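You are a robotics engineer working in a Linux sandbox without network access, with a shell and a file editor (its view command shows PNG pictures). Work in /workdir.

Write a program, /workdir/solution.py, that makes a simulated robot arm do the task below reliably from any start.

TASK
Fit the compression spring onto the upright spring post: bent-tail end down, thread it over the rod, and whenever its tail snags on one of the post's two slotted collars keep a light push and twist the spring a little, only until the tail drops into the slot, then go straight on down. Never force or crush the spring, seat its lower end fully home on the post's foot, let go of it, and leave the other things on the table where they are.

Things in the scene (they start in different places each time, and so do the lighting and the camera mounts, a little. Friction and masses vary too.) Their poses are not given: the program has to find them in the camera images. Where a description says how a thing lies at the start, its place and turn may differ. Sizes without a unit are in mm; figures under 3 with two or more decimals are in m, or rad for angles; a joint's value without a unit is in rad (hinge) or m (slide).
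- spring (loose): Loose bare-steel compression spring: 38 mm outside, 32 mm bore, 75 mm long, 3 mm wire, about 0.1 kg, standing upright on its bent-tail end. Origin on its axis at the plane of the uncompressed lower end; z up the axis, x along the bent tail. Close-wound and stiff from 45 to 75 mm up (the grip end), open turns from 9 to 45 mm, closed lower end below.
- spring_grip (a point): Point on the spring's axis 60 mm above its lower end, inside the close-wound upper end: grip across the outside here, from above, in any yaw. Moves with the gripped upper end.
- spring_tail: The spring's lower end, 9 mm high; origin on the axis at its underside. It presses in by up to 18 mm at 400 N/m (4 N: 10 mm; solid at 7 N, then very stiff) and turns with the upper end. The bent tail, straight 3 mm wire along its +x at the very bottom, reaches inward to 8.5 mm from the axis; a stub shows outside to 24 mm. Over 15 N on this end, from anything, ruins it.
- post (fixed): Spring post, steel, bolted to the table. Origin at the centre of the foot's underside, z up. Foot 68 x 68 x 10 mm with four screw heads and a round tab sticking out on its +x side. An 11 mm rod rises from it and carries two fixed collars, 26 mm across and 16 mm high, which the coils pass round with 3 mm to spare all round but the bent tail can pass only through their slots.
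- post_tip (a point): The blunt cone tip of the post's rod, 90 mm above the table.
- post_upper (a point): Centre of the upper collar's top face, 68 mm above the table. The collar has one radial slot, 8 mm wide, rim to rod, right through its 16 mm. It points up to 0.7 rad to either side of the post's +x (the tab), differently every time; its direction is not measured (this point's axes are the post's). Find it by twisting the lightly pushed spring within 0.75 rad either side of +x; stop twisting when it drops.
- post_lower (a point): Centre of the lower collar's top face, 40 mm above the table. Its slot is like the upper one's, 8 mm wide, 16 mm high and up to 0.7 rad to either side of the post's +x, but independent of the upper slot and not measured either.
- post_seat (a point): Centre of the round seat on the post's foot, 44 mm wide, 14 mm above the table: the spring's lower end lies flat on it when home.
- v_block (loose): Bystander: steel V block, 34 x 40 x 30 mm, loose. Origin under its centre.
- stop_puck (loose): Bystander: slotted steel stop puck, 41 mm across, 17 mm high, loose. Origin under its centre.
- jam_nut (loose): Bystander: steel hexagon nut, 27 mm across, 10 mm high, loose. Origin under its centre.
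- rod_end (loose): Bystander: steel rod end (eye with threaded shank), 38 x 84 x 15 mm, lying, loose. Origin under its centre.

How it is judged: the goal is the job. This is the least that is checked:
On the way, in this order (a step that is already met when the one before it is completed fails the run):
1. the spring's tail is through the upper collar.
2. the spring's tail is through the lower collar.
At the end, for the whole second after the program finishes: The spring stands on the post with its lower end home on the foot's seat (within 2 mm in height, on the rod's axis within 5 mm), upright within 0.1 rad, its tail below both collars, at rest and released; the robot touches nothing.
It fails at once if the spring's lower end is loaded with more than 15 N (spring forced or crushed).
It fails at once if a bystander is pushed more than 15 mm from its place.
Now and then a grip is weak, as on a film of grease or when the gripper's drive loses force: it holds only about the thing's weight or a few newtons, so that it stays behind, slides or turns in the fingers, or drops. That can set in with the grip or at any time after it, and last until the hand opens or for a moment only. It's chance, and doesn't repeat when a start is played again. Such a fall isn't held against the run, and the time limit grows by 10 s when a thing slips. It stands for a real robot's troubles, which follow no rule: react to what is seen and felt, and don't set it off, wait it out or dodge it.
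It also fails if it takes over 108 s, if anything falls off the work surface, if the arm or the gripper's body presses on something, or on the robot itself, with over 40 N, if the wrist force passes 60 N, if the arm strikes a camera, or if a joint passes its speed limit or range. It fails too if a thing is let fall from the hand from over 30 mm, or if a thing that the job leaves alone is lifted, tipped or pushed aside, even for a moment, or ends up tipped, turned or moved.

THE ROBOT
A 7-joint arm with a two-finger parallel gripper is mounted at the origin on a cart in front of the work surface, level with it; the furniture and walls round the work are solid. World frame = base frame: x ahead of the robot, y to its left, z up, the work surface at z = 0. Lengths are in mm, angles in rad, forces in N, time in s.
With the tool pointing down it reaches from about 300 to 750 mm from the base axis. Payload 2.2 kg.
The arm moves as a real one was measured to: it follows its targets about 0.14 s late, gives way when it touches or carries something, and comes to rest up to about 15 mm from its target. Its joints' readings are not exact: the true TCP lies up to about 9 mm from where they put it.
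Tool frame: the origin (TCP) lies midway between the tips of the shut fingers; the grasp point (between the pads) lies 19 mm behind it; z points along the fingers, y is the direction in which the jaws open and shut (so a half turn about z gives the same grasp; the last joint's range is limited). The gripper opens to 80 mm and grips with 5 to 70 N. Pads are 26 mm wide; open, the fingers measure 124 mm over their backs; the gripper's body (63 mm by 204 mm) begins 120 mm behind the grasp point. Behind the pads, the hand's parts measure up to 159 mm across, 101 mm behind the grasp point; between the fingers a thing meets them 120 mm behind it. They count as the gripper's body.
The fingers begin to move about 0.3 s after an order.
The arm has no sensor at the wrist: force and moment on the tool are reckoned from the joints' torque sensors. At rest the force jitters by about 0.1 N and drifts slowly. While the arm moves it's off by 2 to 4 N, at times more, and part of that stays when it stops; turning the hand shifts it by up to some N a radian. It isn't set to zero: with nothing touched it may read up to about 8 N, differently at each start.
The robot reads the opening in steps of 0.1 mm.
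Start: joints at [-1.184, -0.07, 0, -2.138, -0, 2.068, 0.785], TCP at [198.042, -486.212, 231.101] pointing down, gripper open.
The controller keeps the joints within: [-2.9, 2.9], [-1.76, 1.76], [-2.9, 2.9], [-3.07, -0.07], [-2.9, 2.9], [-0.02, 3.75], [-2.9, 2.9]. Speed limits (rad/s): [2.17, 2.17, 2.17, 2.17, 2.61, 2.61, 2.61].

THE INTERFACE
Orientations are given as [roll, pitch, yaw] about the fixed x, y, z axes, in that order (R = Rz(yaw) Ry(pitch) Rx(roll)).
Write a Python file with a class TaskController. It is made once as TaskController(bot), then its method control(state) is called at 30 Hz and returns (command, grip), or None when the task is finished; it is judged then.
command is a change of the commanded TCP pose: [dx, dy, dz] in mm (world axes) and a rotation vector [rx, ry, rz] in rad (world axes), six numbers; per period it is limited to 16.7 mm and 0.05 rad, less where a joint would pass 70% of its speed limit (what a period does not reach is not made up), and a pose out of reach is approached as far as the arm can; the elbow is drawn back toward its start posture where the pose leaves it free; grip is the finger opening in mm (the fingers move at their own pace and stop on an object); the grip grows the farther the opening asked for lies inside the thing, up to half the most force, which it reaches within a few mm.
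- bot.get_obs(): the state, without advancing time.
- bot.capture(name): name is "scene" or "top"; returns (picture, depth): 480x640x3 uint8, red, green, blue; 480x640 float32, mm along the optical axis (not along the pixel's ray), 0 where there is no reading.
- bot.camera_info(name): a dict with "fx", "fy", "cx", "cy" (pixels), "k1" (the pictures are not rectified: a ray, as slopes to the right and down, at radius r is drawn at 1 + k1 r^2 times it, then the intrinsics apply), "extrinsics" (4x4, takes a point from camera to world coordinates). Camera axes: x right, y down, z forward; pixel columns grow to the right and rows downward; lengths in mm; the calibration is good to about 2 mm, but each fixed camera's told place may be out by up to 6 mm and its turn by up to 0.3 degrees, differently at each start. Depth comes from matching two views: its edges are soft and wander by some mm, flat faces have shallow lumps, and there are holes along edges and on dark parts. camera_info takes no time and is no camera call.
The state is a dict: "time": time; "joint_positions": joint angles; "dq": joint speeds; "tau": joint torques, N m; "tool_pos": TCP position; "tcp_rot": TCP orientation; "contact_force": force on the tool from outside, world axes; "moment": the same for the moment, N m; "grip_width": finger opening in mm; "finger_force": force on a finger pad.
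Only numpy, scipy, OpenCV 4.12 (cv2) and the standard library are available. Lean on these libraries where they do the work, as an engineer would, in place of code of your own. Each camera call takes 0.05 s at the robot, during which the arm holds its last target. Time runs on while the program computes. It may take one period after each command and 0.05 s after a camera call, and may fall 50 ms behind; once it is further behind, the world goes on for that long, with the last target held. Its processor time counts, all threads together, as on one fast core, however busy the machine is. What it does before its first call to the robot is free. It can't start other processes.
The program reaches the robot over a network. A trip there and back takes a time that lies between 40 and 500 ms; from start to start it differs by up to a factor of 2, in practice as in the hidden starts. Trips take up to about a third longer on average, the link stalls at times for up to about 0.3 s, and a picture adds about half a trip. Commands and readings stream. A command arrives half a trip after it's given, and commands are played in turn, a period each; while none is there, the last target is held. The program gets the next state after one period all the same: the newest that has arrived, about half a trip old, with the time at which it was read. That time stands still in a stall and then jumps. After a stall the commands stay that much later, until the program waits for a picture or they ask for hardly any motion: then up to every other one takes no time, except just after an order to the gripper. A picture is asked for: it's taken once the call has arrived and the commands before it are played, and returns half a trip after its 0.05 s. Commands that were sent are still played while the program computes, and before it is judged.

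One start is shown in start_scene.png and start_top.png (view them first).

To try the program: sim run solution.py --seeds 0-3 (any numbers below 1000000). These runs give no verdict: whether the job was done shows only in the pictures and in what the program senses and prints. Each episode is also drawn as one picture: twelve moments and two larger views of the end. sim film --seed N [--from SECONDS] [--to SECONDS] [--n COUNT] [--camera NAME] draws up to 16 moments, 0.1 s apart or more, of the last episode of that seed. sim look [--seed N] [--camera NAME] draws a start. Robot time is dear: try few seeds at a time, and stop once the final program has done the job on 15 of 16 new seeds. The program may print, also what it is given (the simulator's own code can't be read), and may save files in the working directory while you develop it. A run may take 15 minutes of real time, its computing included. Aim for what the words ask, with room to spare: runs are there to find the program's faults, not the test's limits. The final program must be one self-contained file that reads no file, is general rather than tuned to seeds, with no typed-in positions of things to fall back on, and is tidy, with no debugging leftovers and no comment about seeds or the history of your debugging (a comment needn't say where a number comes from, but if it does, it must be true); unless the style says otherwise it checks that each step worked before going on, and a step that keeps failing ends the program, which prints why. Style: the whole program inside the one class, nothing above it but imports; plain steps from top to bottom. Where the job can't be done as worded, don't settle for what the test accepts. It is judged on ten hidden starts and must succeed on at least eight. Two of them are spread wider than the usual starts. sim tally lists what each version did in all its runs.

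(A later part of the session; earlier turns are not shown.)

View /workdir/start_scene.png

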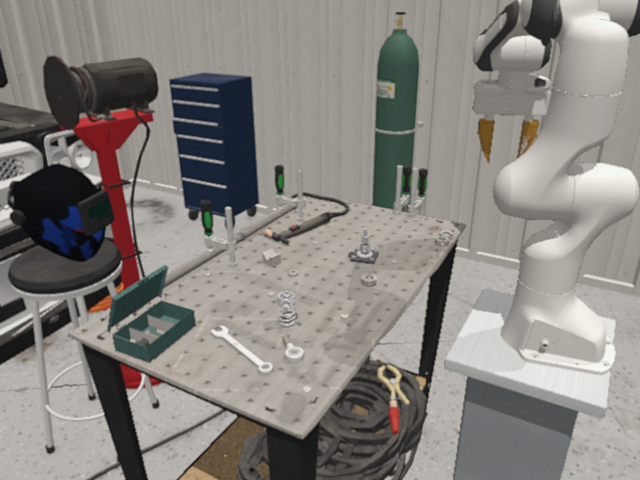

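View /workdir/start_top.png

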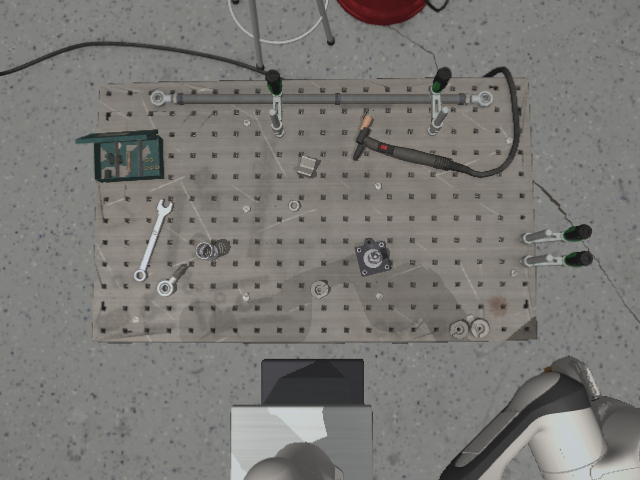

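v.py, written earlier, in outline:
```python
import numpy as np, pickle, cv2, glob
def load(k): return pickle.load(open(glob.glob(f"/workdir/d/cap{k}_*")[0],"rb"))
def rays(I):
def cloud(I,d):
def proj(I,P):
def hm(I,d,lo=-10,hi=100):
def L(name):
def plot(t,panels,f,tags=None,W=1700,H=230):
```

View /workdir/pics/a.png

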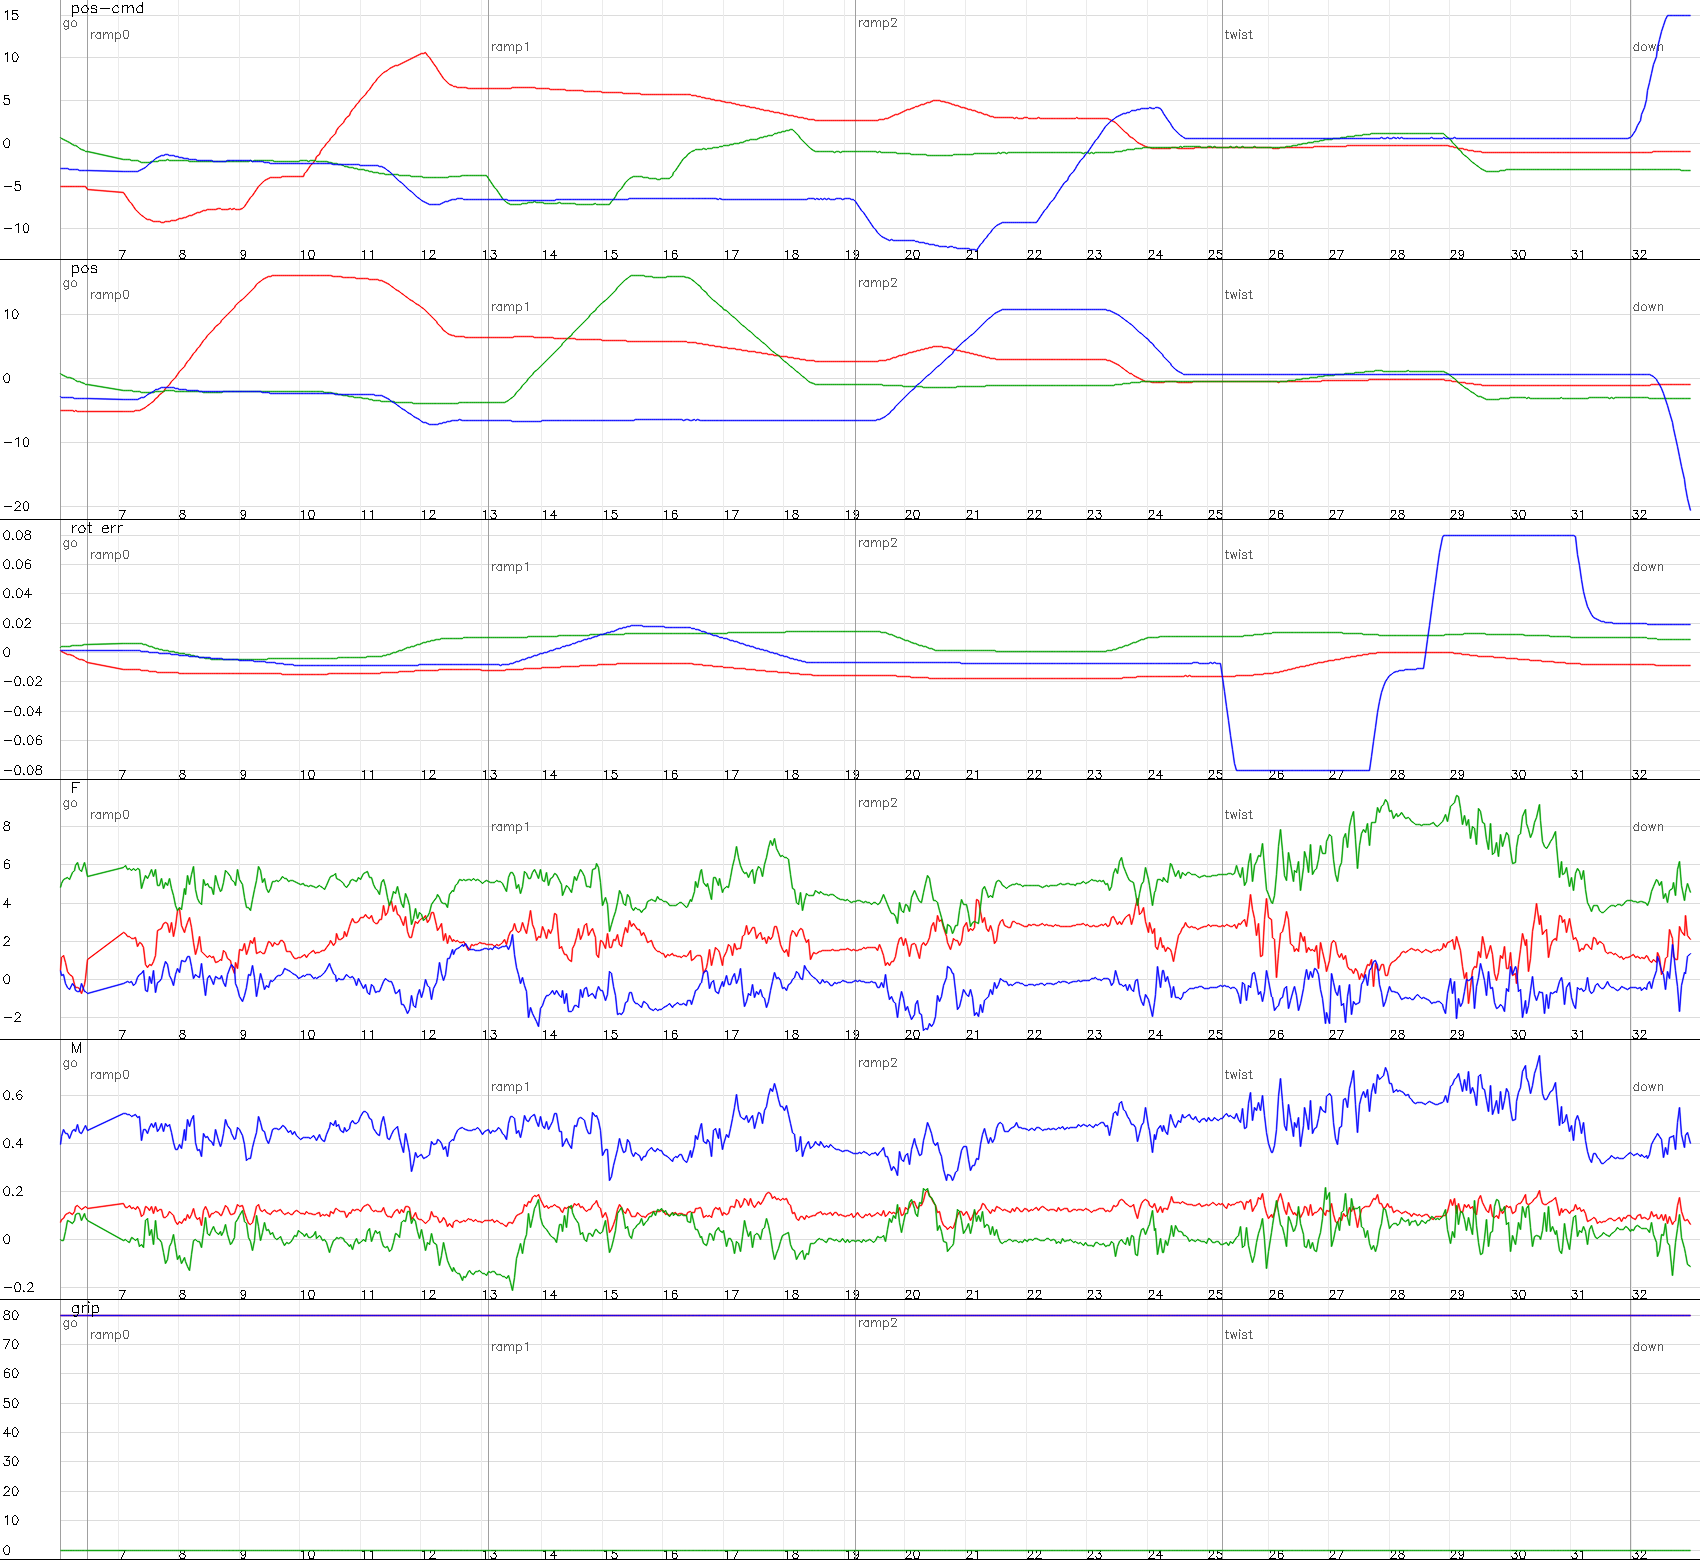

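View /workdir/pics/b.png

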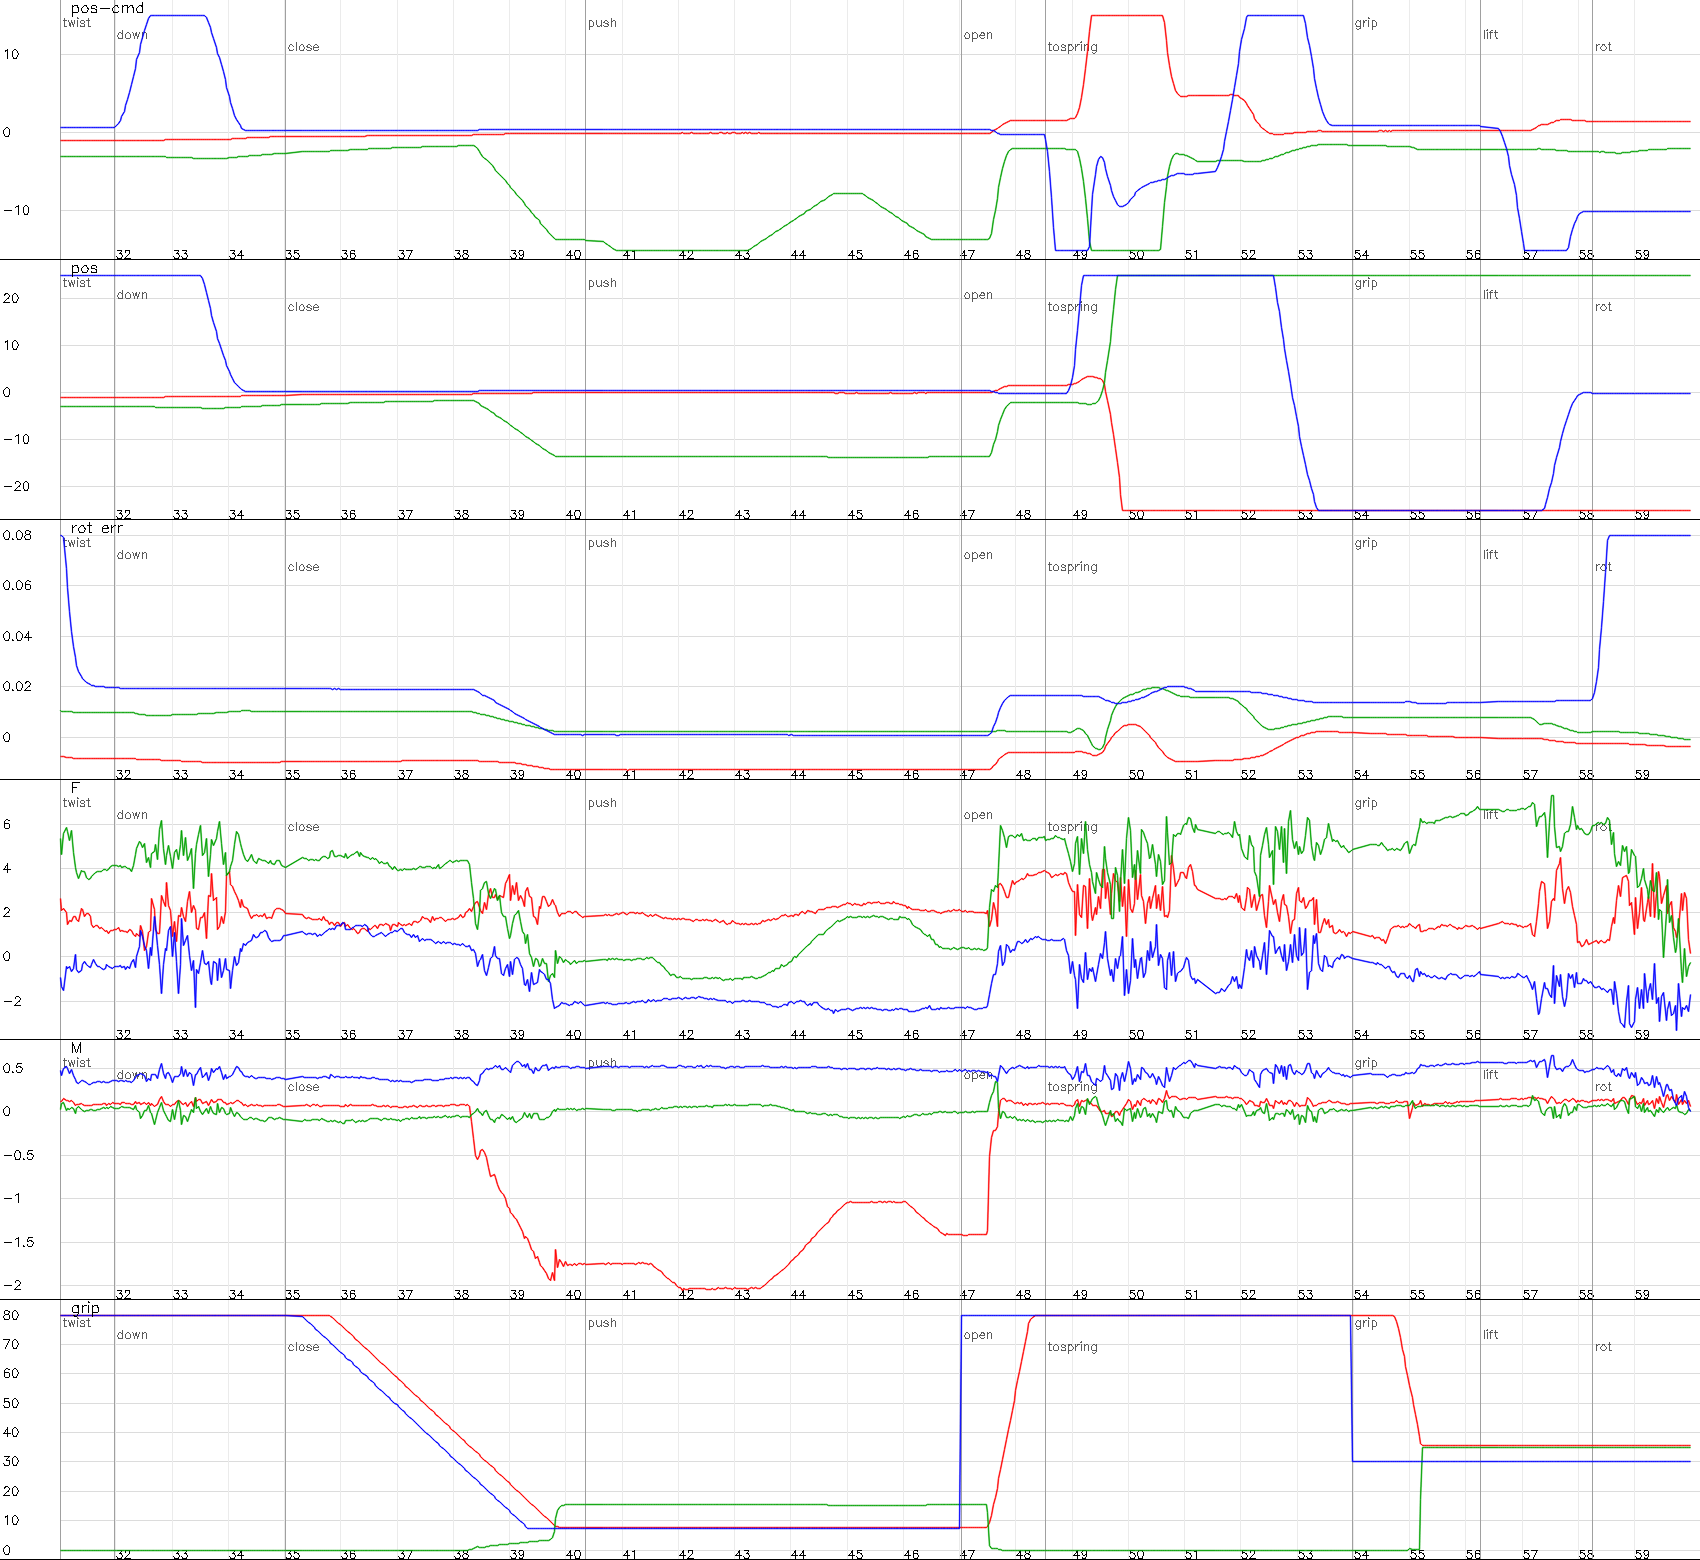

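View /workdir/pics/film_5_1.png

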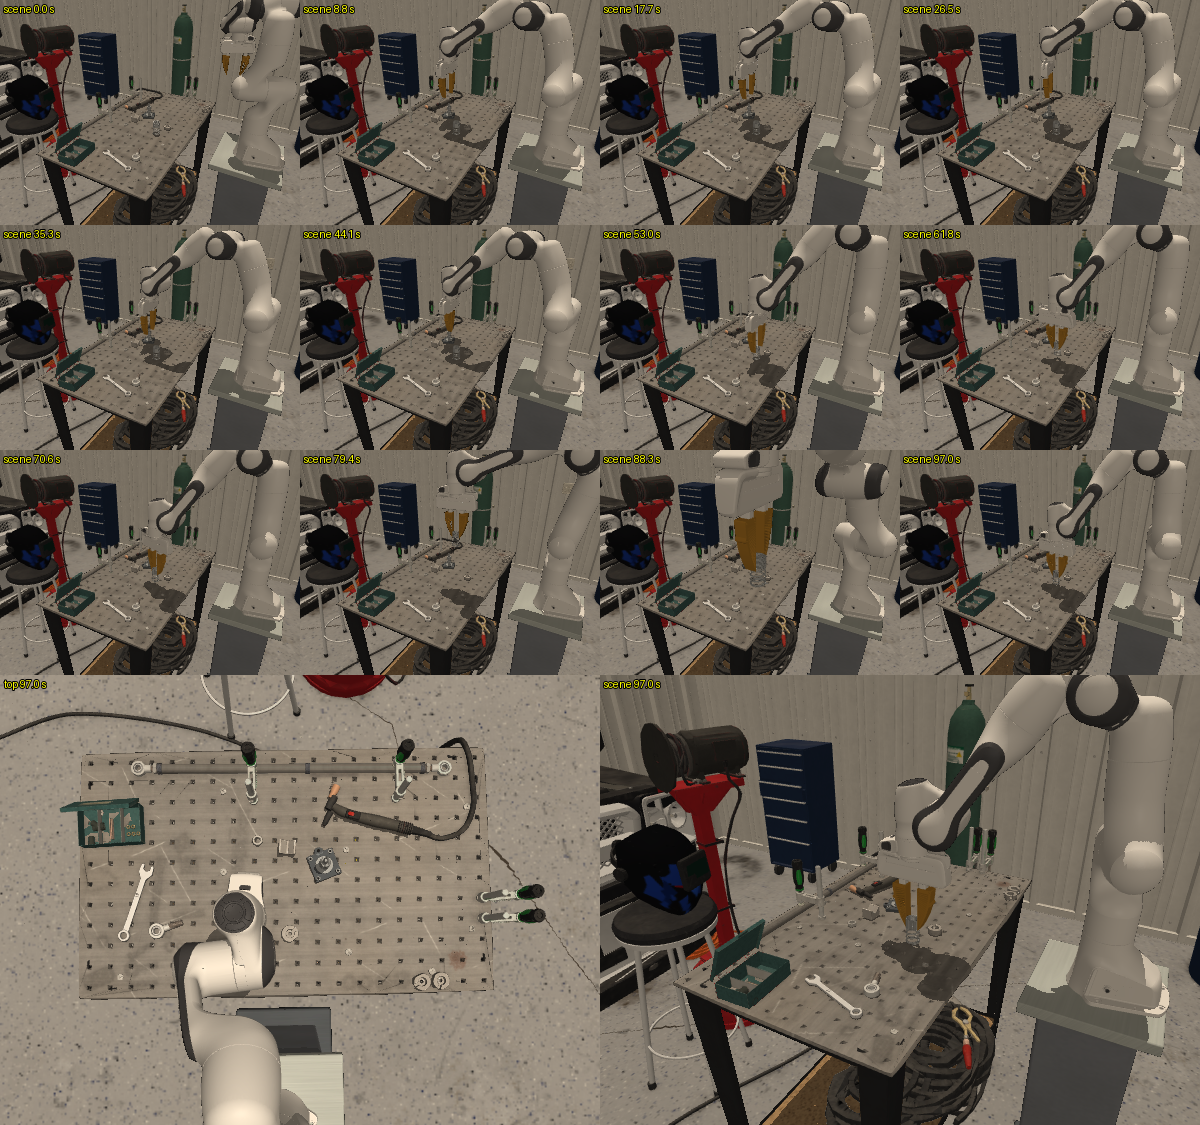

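```bash
cd /workdir; python3 -c "
from v import *
D,A=L('e1'); I=D['cams']['scene']
r=[];c=[];o=[]
for cam,tag,(im,d),st in D['pics']:
    if cam!='scene' or not tag: continue
    u,v=proj(I,st['tool_pos']-[0,0,15]).astype(int)
    print(tag,st['tool_pos'].round(1),st['tcp_rot'].round(3),st['grip_width'],st['joint_positions'][6].round(2))
    if tag=='close': c.append(cv2.resize(im[v-70:v+70,u-53:u+53,::-1],None,fx=4,fy=4,interpolation=cv2.INTER_CUBIC))
    elif tag=='rot': r.append(cv2.resize(im[v-25:v+30,u-20:u+20,::-1],None,fx=6,fy=6,interpolation=cv2.INTER_CUBIC))
    else: o.append(cv2.resize(im[v-40:v+42,u-28:u+28,::-1],None,fx=5,fy=5,interpolation=cv2.INTER_CUBIC))
r.append(r[0]*0)
cv2.imwrite('pics/a.png',np.vstack([np.hstack(c)[:,:1680],np.hstack(r[:7]),np.hstack(r[7:]),np.hstack(o)]))
"
```

View /workdir/pics/a.png

```text
above [ 601.4 -117.6  146.7] [3.131e+00 6.000e-03 1.000e-03] 79.992 0.64
rod [ 606.  -118.3   73.3] [3.132 0.01  0.019] 79.992 0.58
rodgrip [ 606.5 -129.5   73.4] [3.129e+00 2.000e-03 1.000e-03] 7.777 0.58
over [477.9  41.5 124.7] [3.132 0.016 0.018] 79.992 0.86
around [473.3  43.5  43.9] [-3.14   0.008  0.014] 79.992 0.86
gripped [473.4  43.   43.9] [3.141 0.008 0.014] 35.653000000000006 0.86
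rot [474.5  42.6  72.9] [ 3.139e+00 -3.000e-03 -1.583e+00] 35.653000000000006 2.46
rot [474.4  43.9  72.9] [ 3.139e+00 -2.000e-03 -1.215e+00] 35.653000000000006 2.1
rot [474.4  43.9  72.9] [ 3.138e+00 -1.000e-03 -8.150e-01] 35.653000000000006 1.7
rot [474.4  43.9  72.9] [ 3.138e+00  1.000e-03 -4.150e-01] 35.653000000000006 1.3
rot [474.4  43.9  72.9] [ 3.139e+00  2.000e-03 -1.600e-02] 35.653000000000006 0.9
rot [474.4  43.9  72.9] [3.14e+00 3.00e-03 3.84e-01] 35.653000000000006 0.5
rot [474.4  43.9  72.9] [3.141 0.004 0.784] 35.653000000000006 0.1
rot [474.4  43.9  72.9] [-3.141  0.004  1.184] 35.653000000000006 -0.3
rot [474.4  43.9  72.9] [-3.139e+00  3.000e-03  1.584e+00] 35.653000000000006 -0.7
rot [474.4  43.9  72.9] [-3.138e+00  2.000e-03  1.984e+00] 35.653000000000006 -1.1
rot [474.4  43.9  72.9] [-3.138  0.     2.384] 35.653000000000006 -1.5
rot [474.4  43.9  72.9] [-3.138e+00 -1.000e-03  2.784e+00] 35.653000000000006 -1.9
rot [474.4  43.9  72.9] [-3.139e+00 -2.000e-03 -3.099e+00] 35.653000000000006 -2.3
close [195.8 617.6 443.5] [3.13  0.007 1.496] 35.653000000000006 0.6
close [195.4 618.4 443. ] [3.14  0.012 2.283] 35.653000000000006 -0.19
close [195.5 618.5 442.8] [-3.134  0.009  3.083] 35.653000000000006 -1.0
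close [195.5 618.7 442.8] [-3.13  0.   -2.4 ] 35.653000000000006 -1.8
```

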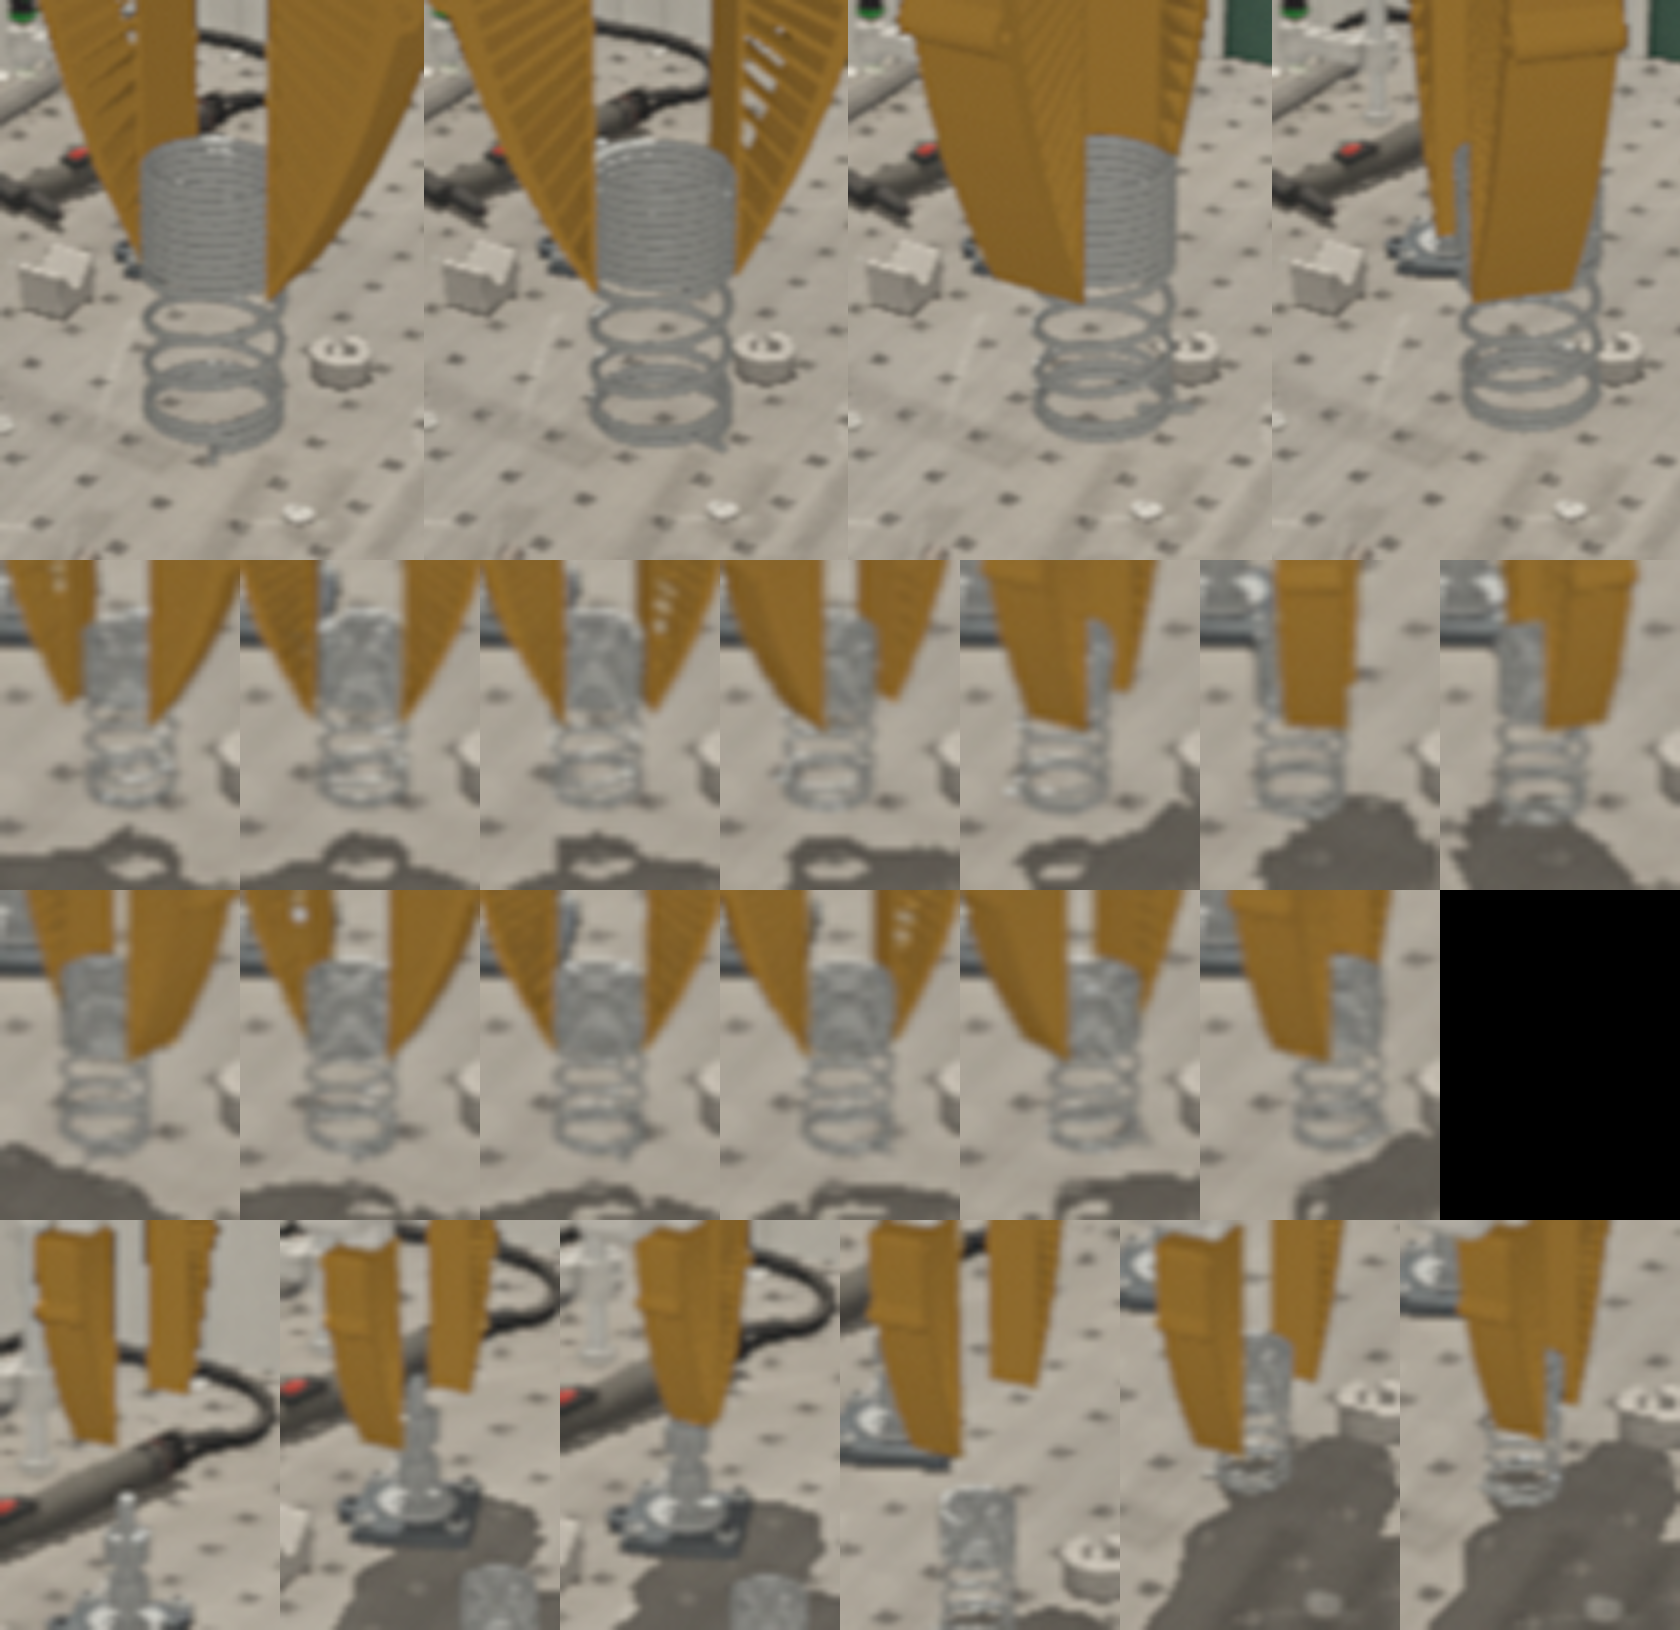

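```bash
cd /workdir; cat >> v.py <<'E'
def fk(q):
    a=[0,0,0,.0825,-.0825,0,.088]; d=[.333,0,.316,0,.384,0,0]; al=np.array([0,-1,1,1,-1,1,1])*np.pi/2
    T=np.eye(4); Ts=[]
    for i in range(7):
        c,s,ca,sa=np.cos(q[i]),np.sin(q[i]),np.cos(al[i]),np.sin(al[i])
        T=T@np.array([[c,-s,0,a[i]],[s*ca,c*ca,-sa,-d[i]*sa],[s*sa,c*sa,ca,d[i]*ca],[0,0,0,1]]); Ts.append(T)
    return Ts
def jac(q,p):
    Ts=fk(q); return np.array([np.r_[np.cross(T[:3,2],p-T[:3,3]),T[:3,2]] for T in Ts]).T
E
python3 -c "
from v import *
np.set_printoptions(precision=3,suppress=True,linewidth=150)
D,A=L('e1'); t=A['time']
T=fk(A['joint_positions'][300])[-1]; print(T[:3,:3].T@(A['tool_pos'][300]/1e3-T[:3,3]))
W=np.c_[A['contact_force'],A['moment']]
from scipy.ndimage import uniform_filter1d as uf
for lo,hi in ((7,25),(25.5,31),(32.3,34),(58,75)):
    m=(t>lo)&(t<hi); X=(W-uf(W,45,axis=0))[m]; print(X.std(0)); w,V=np.linalg.eigh(np.cov(X.T)); print(np.sqrt(w)); print(V.T)
    c=np.linalg.lstsq(X[:,3:],X[:,2],rcond=None)[0]; print('Fz~M',c,(X[:,2]-X[:,3:]@c).std())
    Y=(A['tau']-uf(A['tau'],45,axis=0))[m]; print('tau',Y.std(0)); print(np.corrcoef(Y.T))
    c=np.linalg.lstsq(Y,X,rcond=None)[0]; print(c, (X-Y@c).std(0))
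i=np.searchsorted(t,42.5); j=np.searchsorted(t,45.5)
print(A['tau'][j:j+10].mean(0)-A['tau'][i:i+10].mean(0), W[j:j+10].mean(0)-W[i:i+10].mean(0)); J=jac(A['joint_positions'][i],A['tool_pos'][i]/1e3); print(J)
m=(t>6)&(t<49)
plot(t[m],[('q',np.clip(A['joint_positions'][m]-A['joint_positions'][m][20],-.1,.1)),('tau',np.clip(A['tau'][m]-A['tau'][m][20],-3,3)[:,:4]),('tau',np.clip(A['tau'][m]-A['tau'][m][20],-3,3)[:,4:]),('dt',np.clip(np.diff(t,prepend=0)[m],0,.3))],'pics/a.png',A['tag'][m],H=350)
"
```

View /workdir/pics/a.png

```text
[-0.    -0.     0.312]
[0.509 0.539 0.552 0.021 0.044 0.044]
[0.005 0.006 0.006 0.482 0.545 0.576]
[[-0.007 -0.033  0.006 -0.697  0.303  0.649]
 [ 0.017  0.076 -0.019 -0.689 -0.032 -0.72 ]
 [ 0.03   0.013  0.079  0.198  0.949 -0.231]
 [-0.767 -0.436 -0.465 -0.001  0.056 -0.053]
 [ 0.603 -0.74  -0.295 -0.012  0.007 -0.045]
 [ 0.217  0.506 -0.831  0.034  0.06   0.045]]
Fz~M [ -5.46  -10.02    1.018] 0.17576598256034223
tau [0.374 0.442 0.363 0.337 0.035 0.118 0.053]
[[ 1.     0.051  0.992 -0.1    0.147 -0.065 -0.773]
 [ 0.051  1.     0.052 -0.815  0.077 -0.695 -0.122]
 [ 0.992  0.052  1.    -0.094  0.114 -0.064 -0.785]
 [-0.1   -0.815 -0.094  1.    -0.184  0.893  0.11 ]
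 [ 0.147  0.077  0.114 -0.184  1.    -0.148 -0.091]
 [-0.065 -0.695 -0.064  0.893 -0.148  1.     0.092]
 [-0.773 -0.122 -0.785  0.11  -0.091  0.092  1.   ]]
[[-0.183 -0.488  0.149 -0.016 -0.014 -0.048]
 [-1.325  0.283  0.957 -0.017 -0.039 -0.008]
 [-0.012 -0.921 -0.138 -0.024  0.019 -0.068]
 [-1.289  0.256 -0.201  0.009  0.056 -0.01 ]
 [ 0.079 -0.145  0.432  0.004 -0.041 -0.004]
 [-2.292  0.54  -0.372  0.03   0.076 -0.012]
 [ 0.658  0.09  -0.587  0.01   0.037  0.031]] [0.272 0.076 0.182 0.006 0.014 0.006]
[0.726 0.803 0.708 0.026 0.061 0.065]
[0.006 0.011 0.014 0.69  0.731 0.825]
[[-0.027 -0.009 -0.081  0.082 -0.99   0.076]
 [-0.005  0.013  0.006 -0.981 -0.068  0.18 ]
 [ 0.008 -0.083 -0.     0.172  0.09   0.977]
 [ 0.448 -0.362 -0.814 -0.022  0.053 -0.035]
 [-0.86   0.07  -0.501 -0.001  0.065  0.007]
 [-0.241 -0.926  0.282 -0.021 -0.016 -0.071]]
Fz~M [  7.168 -10.008  -2.524] 0.23120352312733444
tau [0.603 0.489 0.563 0.432 0.066 0.16  0.146]
[[ 1.     0.14   0.947 -0.096  0.172 -0.071 -0.567]
 [ 0.14   1.     0.097 -0.886 -0.172 -0.777 -0.012]
 [ 0.947  0.097  1.    -0.064  0.004 -0.042 -0.657]
 [-0.096 -0.886 -0.064  1.     0.216  0.968  0.063]
 [ 0.172 -0.172  0.004  0.216  1.     0.221  0.537]
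 [-0.071 -0.777 -0.042  0.968  0.221  1.     0.08 ]
 [-0.567 -0.012 -0.657  0.063  0.537  0.08   1.   ]]
[[-0.015 -0.321  0.011 -0.     0.005 -0.018]
 [-2.412  0.456  1.452  0.032 -0.05   0.053]
 [-0.294 -1.135  0.004 -0.033  0.003 -0.101]
 [-2.685  0.354 -0.    -0.     0.077  0.024]
 [ 0.127  0.022 -0.132 -0.058  0.005  0.089]
 [-1.574  0.682  0.056  0.063  0.036  0.095]
 [-0.401 -0.373  0.149  0.026  0.    -0.057]] [0.106 0.125 0.049 0.011 0.006 0.018]
[0.729 0.616 0.824 0.025 0.067 0.049]
[0.005 0.006 0.007 0.593 0.761 0.836]
[[ 0.011  0.006  0.027  0.92   0.075 -0.384]
 [-0.03  -0.069 -0.033  0.362 -0.535  0.759]
 [ 0.012 -0.045  0.069  0.147  0.838  0.519]
 [ 0.404  0.911 -0.003  0.023 -0.011  0.08 ]
 [-0.911  0.402 -0.09   0.014  0.031  0.013]
 [ 0.083 -0.04  -0.993  0.022  0.075 -0.001]]
Fz~M [-5.949 -9.973  1.472] 0.2523099290555827
tau [0.403 0.657 0.397 0.475 0.033 0.179 0.055]
[[ 1.    -0.052  0.996 -0.016  0.155 -0.049 -0.848]
 [-0.052  1.    -0.033 -0.839 -0.119 -0.784 -0.065]
 [ 0.996 -0.033  1.    -0.041  0.161 -0.073 -0.855]
 [-0.016 -0.839 -0.041  1.    -0.039  0.976  0.029]
 [ 0.155 -0.119  0.161 -0.039  1.    -0.047 -0.025]
 [-0.049 -0.784 -0.073  0.976 -0.047  1.     0.046]
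 [-0.848 -0.065 -0.855  0.029 -0.025  0.046  1.   ]]
[[ 0.316 -1.151 -0.307 -0.036  0.032 -0.076]
 [-1.256  0.234  0.935 -0.013 -0.032 -0.009]
 [-0.293 -0.342 -0.008  0.001 -0.003 -0.039]
 [ 0.094  0.06  -0.775  0.031  0.077 -0.002]
 [-4.865  0.929  2.428 -0.027 -0.124 -0.041]
 [-6.111  0.997  0.969 -0.017  0.059 -0.027]
 [ 2.649 -0.293 -2.72   0.028  0.175  0.054]] [0.304 0.082 0.162 0.005 0.01  0.005]
[0.875 0.793 0.732 0.05  0.044 0.071]
[0.03  0.046 0.065 0.689 0.779 0.925]
[[ 0.027 -0.001  0.037  0.032  0.996 -0.073]
 [ 0.005  0.013  0.001 -0.974  0.047  0.22 ]
 [ 0.002  0.042 -0.01  -0.222 -0.064 -0.972]
 [-0.316 -0.268 -0.909 -0.005  0.042 -0.004]
 [-0.45   0.886 -0.105  0.018  0.019  0.033]
 [-0.835 -0.375  0.401 -0.012  0.006 -0.02 ]]
Fz~M [-0.975 -8.579 -0.484] 0.6173478017033276
tau [0.417 0.374 0.416 0.418 0.093 0.138 0.12 ]
[[ 1.     0.132  0.992 -0.046 -0.415 -0.045 -0.445]
 [ 0.132  1.     0.128 -0.69  -0.162 -0.627 -0.172]
 [ 0.992  0.128  1.    -0.048 -0.374 -0.044 -0.432]
 [-0.046 -0.69  -0.048  1.     0.164  0.966  0.122]
 [-0.415 -0.162 -0.374  0.164  1.     0.184  0.723]
 [-0.045 -0.627 -0.044  0.966  0.184  1.     0.125]
 [-0.445 -0.172 -0.432  0.122  0.723  0.125  1.   ]]
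[[ 0.044 -0.307  0.021 -0.114 -0.041  0.038]
 [-2.219 -0.187  2.125 -0.009 -0.039 -0.021]
 [ 0.126 -1.692 -0.024  0.068  0.03  -0.094]
 [-2.372 -0.22  -0.196  0.015 -0.085 -0.039]
 [ 0.286 -1.273 -0.011 -0.497 -0.037  0.129]
 [-1.381 -0.105  1.612 -0.07   0.446  0.039]
 [-0.036 -0.401 -0.012  0.299  0.014  0.225]] [0.171 0.099 0.117 0.035 0.022 0.049]
[-2.798 -0.233 -2.236  0.587 -0.026  0.064 -0.209] [ 0.806  2.736 -0.456  0.997 -0.136 -0.023]
[[ 0.129 -0.255  0.138  0.509  0.033  0.306  0.   ]
 [ 0.606  0.047  0.658 -0.102  0.161 -0.061 -0.   ]
 [-0.    -0.62  -0.007  0.422 -0.002  0.088 -0.   ]
 [ 0.     0.181  0.38  -0.204  0.704 -0.2   -0.002]
 [ 0.     0.983 -0.07  -0.979 -0.153 -0.98  -0.013]
 [ 1.     0.     0.922  0.009 -0.694  0.013 -1.   ]]
```

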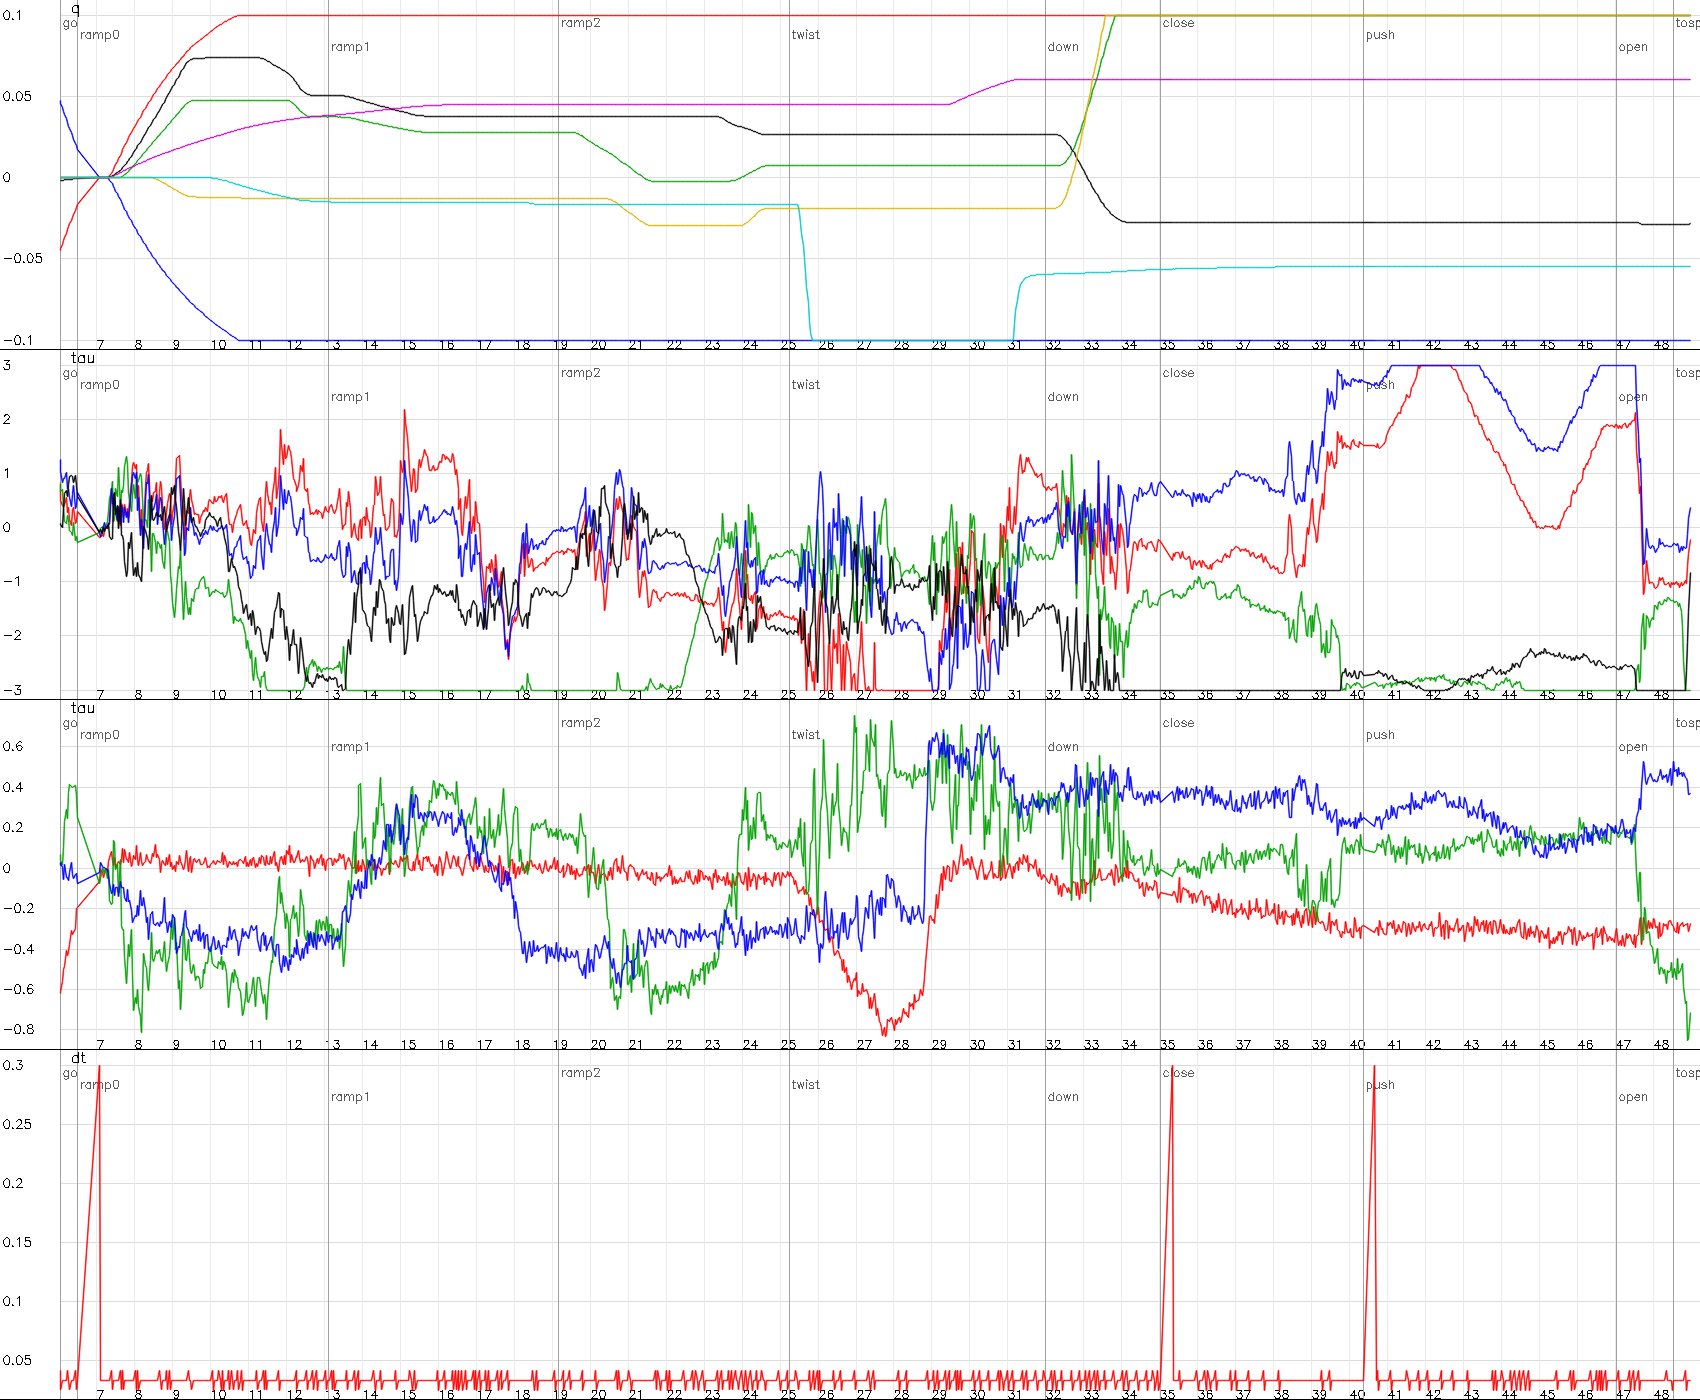

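```bash
cd /workdir; python3 -c "
from v import *
D,A=L('e1'); I=D['cams']['scene']
r=[];c=[];o=[]
def ch(im):
    l=np.log(im.astype(np.float32)+1); x=l[...,2]-l[...,0]; x=x-np.median(x); return cv2.cvtColor(np.clip(60+x*1200,0,255).astype(np.uint8),cv2.COLOR_GRAY2BGR)
for cam,tag,(im,d),st in D['pics']:
    if cam!='scene' or not tag: continue
    u,v=proj(I,st['tool_pos']-[0,0,15]).astype(int)
    if tag=='close': c.append(cv2.resize(ch(im[v-10:v+50,u-26:u+27]),None,fx=8,fy=8,interpolation=cv2.INTER_CUBIC))
    elif tag=='rot': r.append(cv2.resize(ch(im[v-8:v+22,u-15:u+15]),None,fx=8,fy=8,interpolation=cv2.INTER_CUBIC))
r.append(r[0]*0)
sp={0:(550.9,49),1:(525.5,220),2:(642,159),3:(473,45)}
for k in range(4):
    D=load(k); u,v=proj(D['scene_info'],[*sp[k],30]).astype(int); o.append(cv2.resize(ch(D['scene'][0][0][v-26:v+26,u-26:u+27]),None,fx=8,fy=8,interpolation=cv2.INTER_CUBIC))
cv2.imwrite('pics/a.png',np.vstack([np.hstack(c)[:,:1680],np.hstack(r[:7]),np.hstack(r[7:]),np.hstack(o)[:,:1680]]))
"
```

View /workdir/pics/a.png

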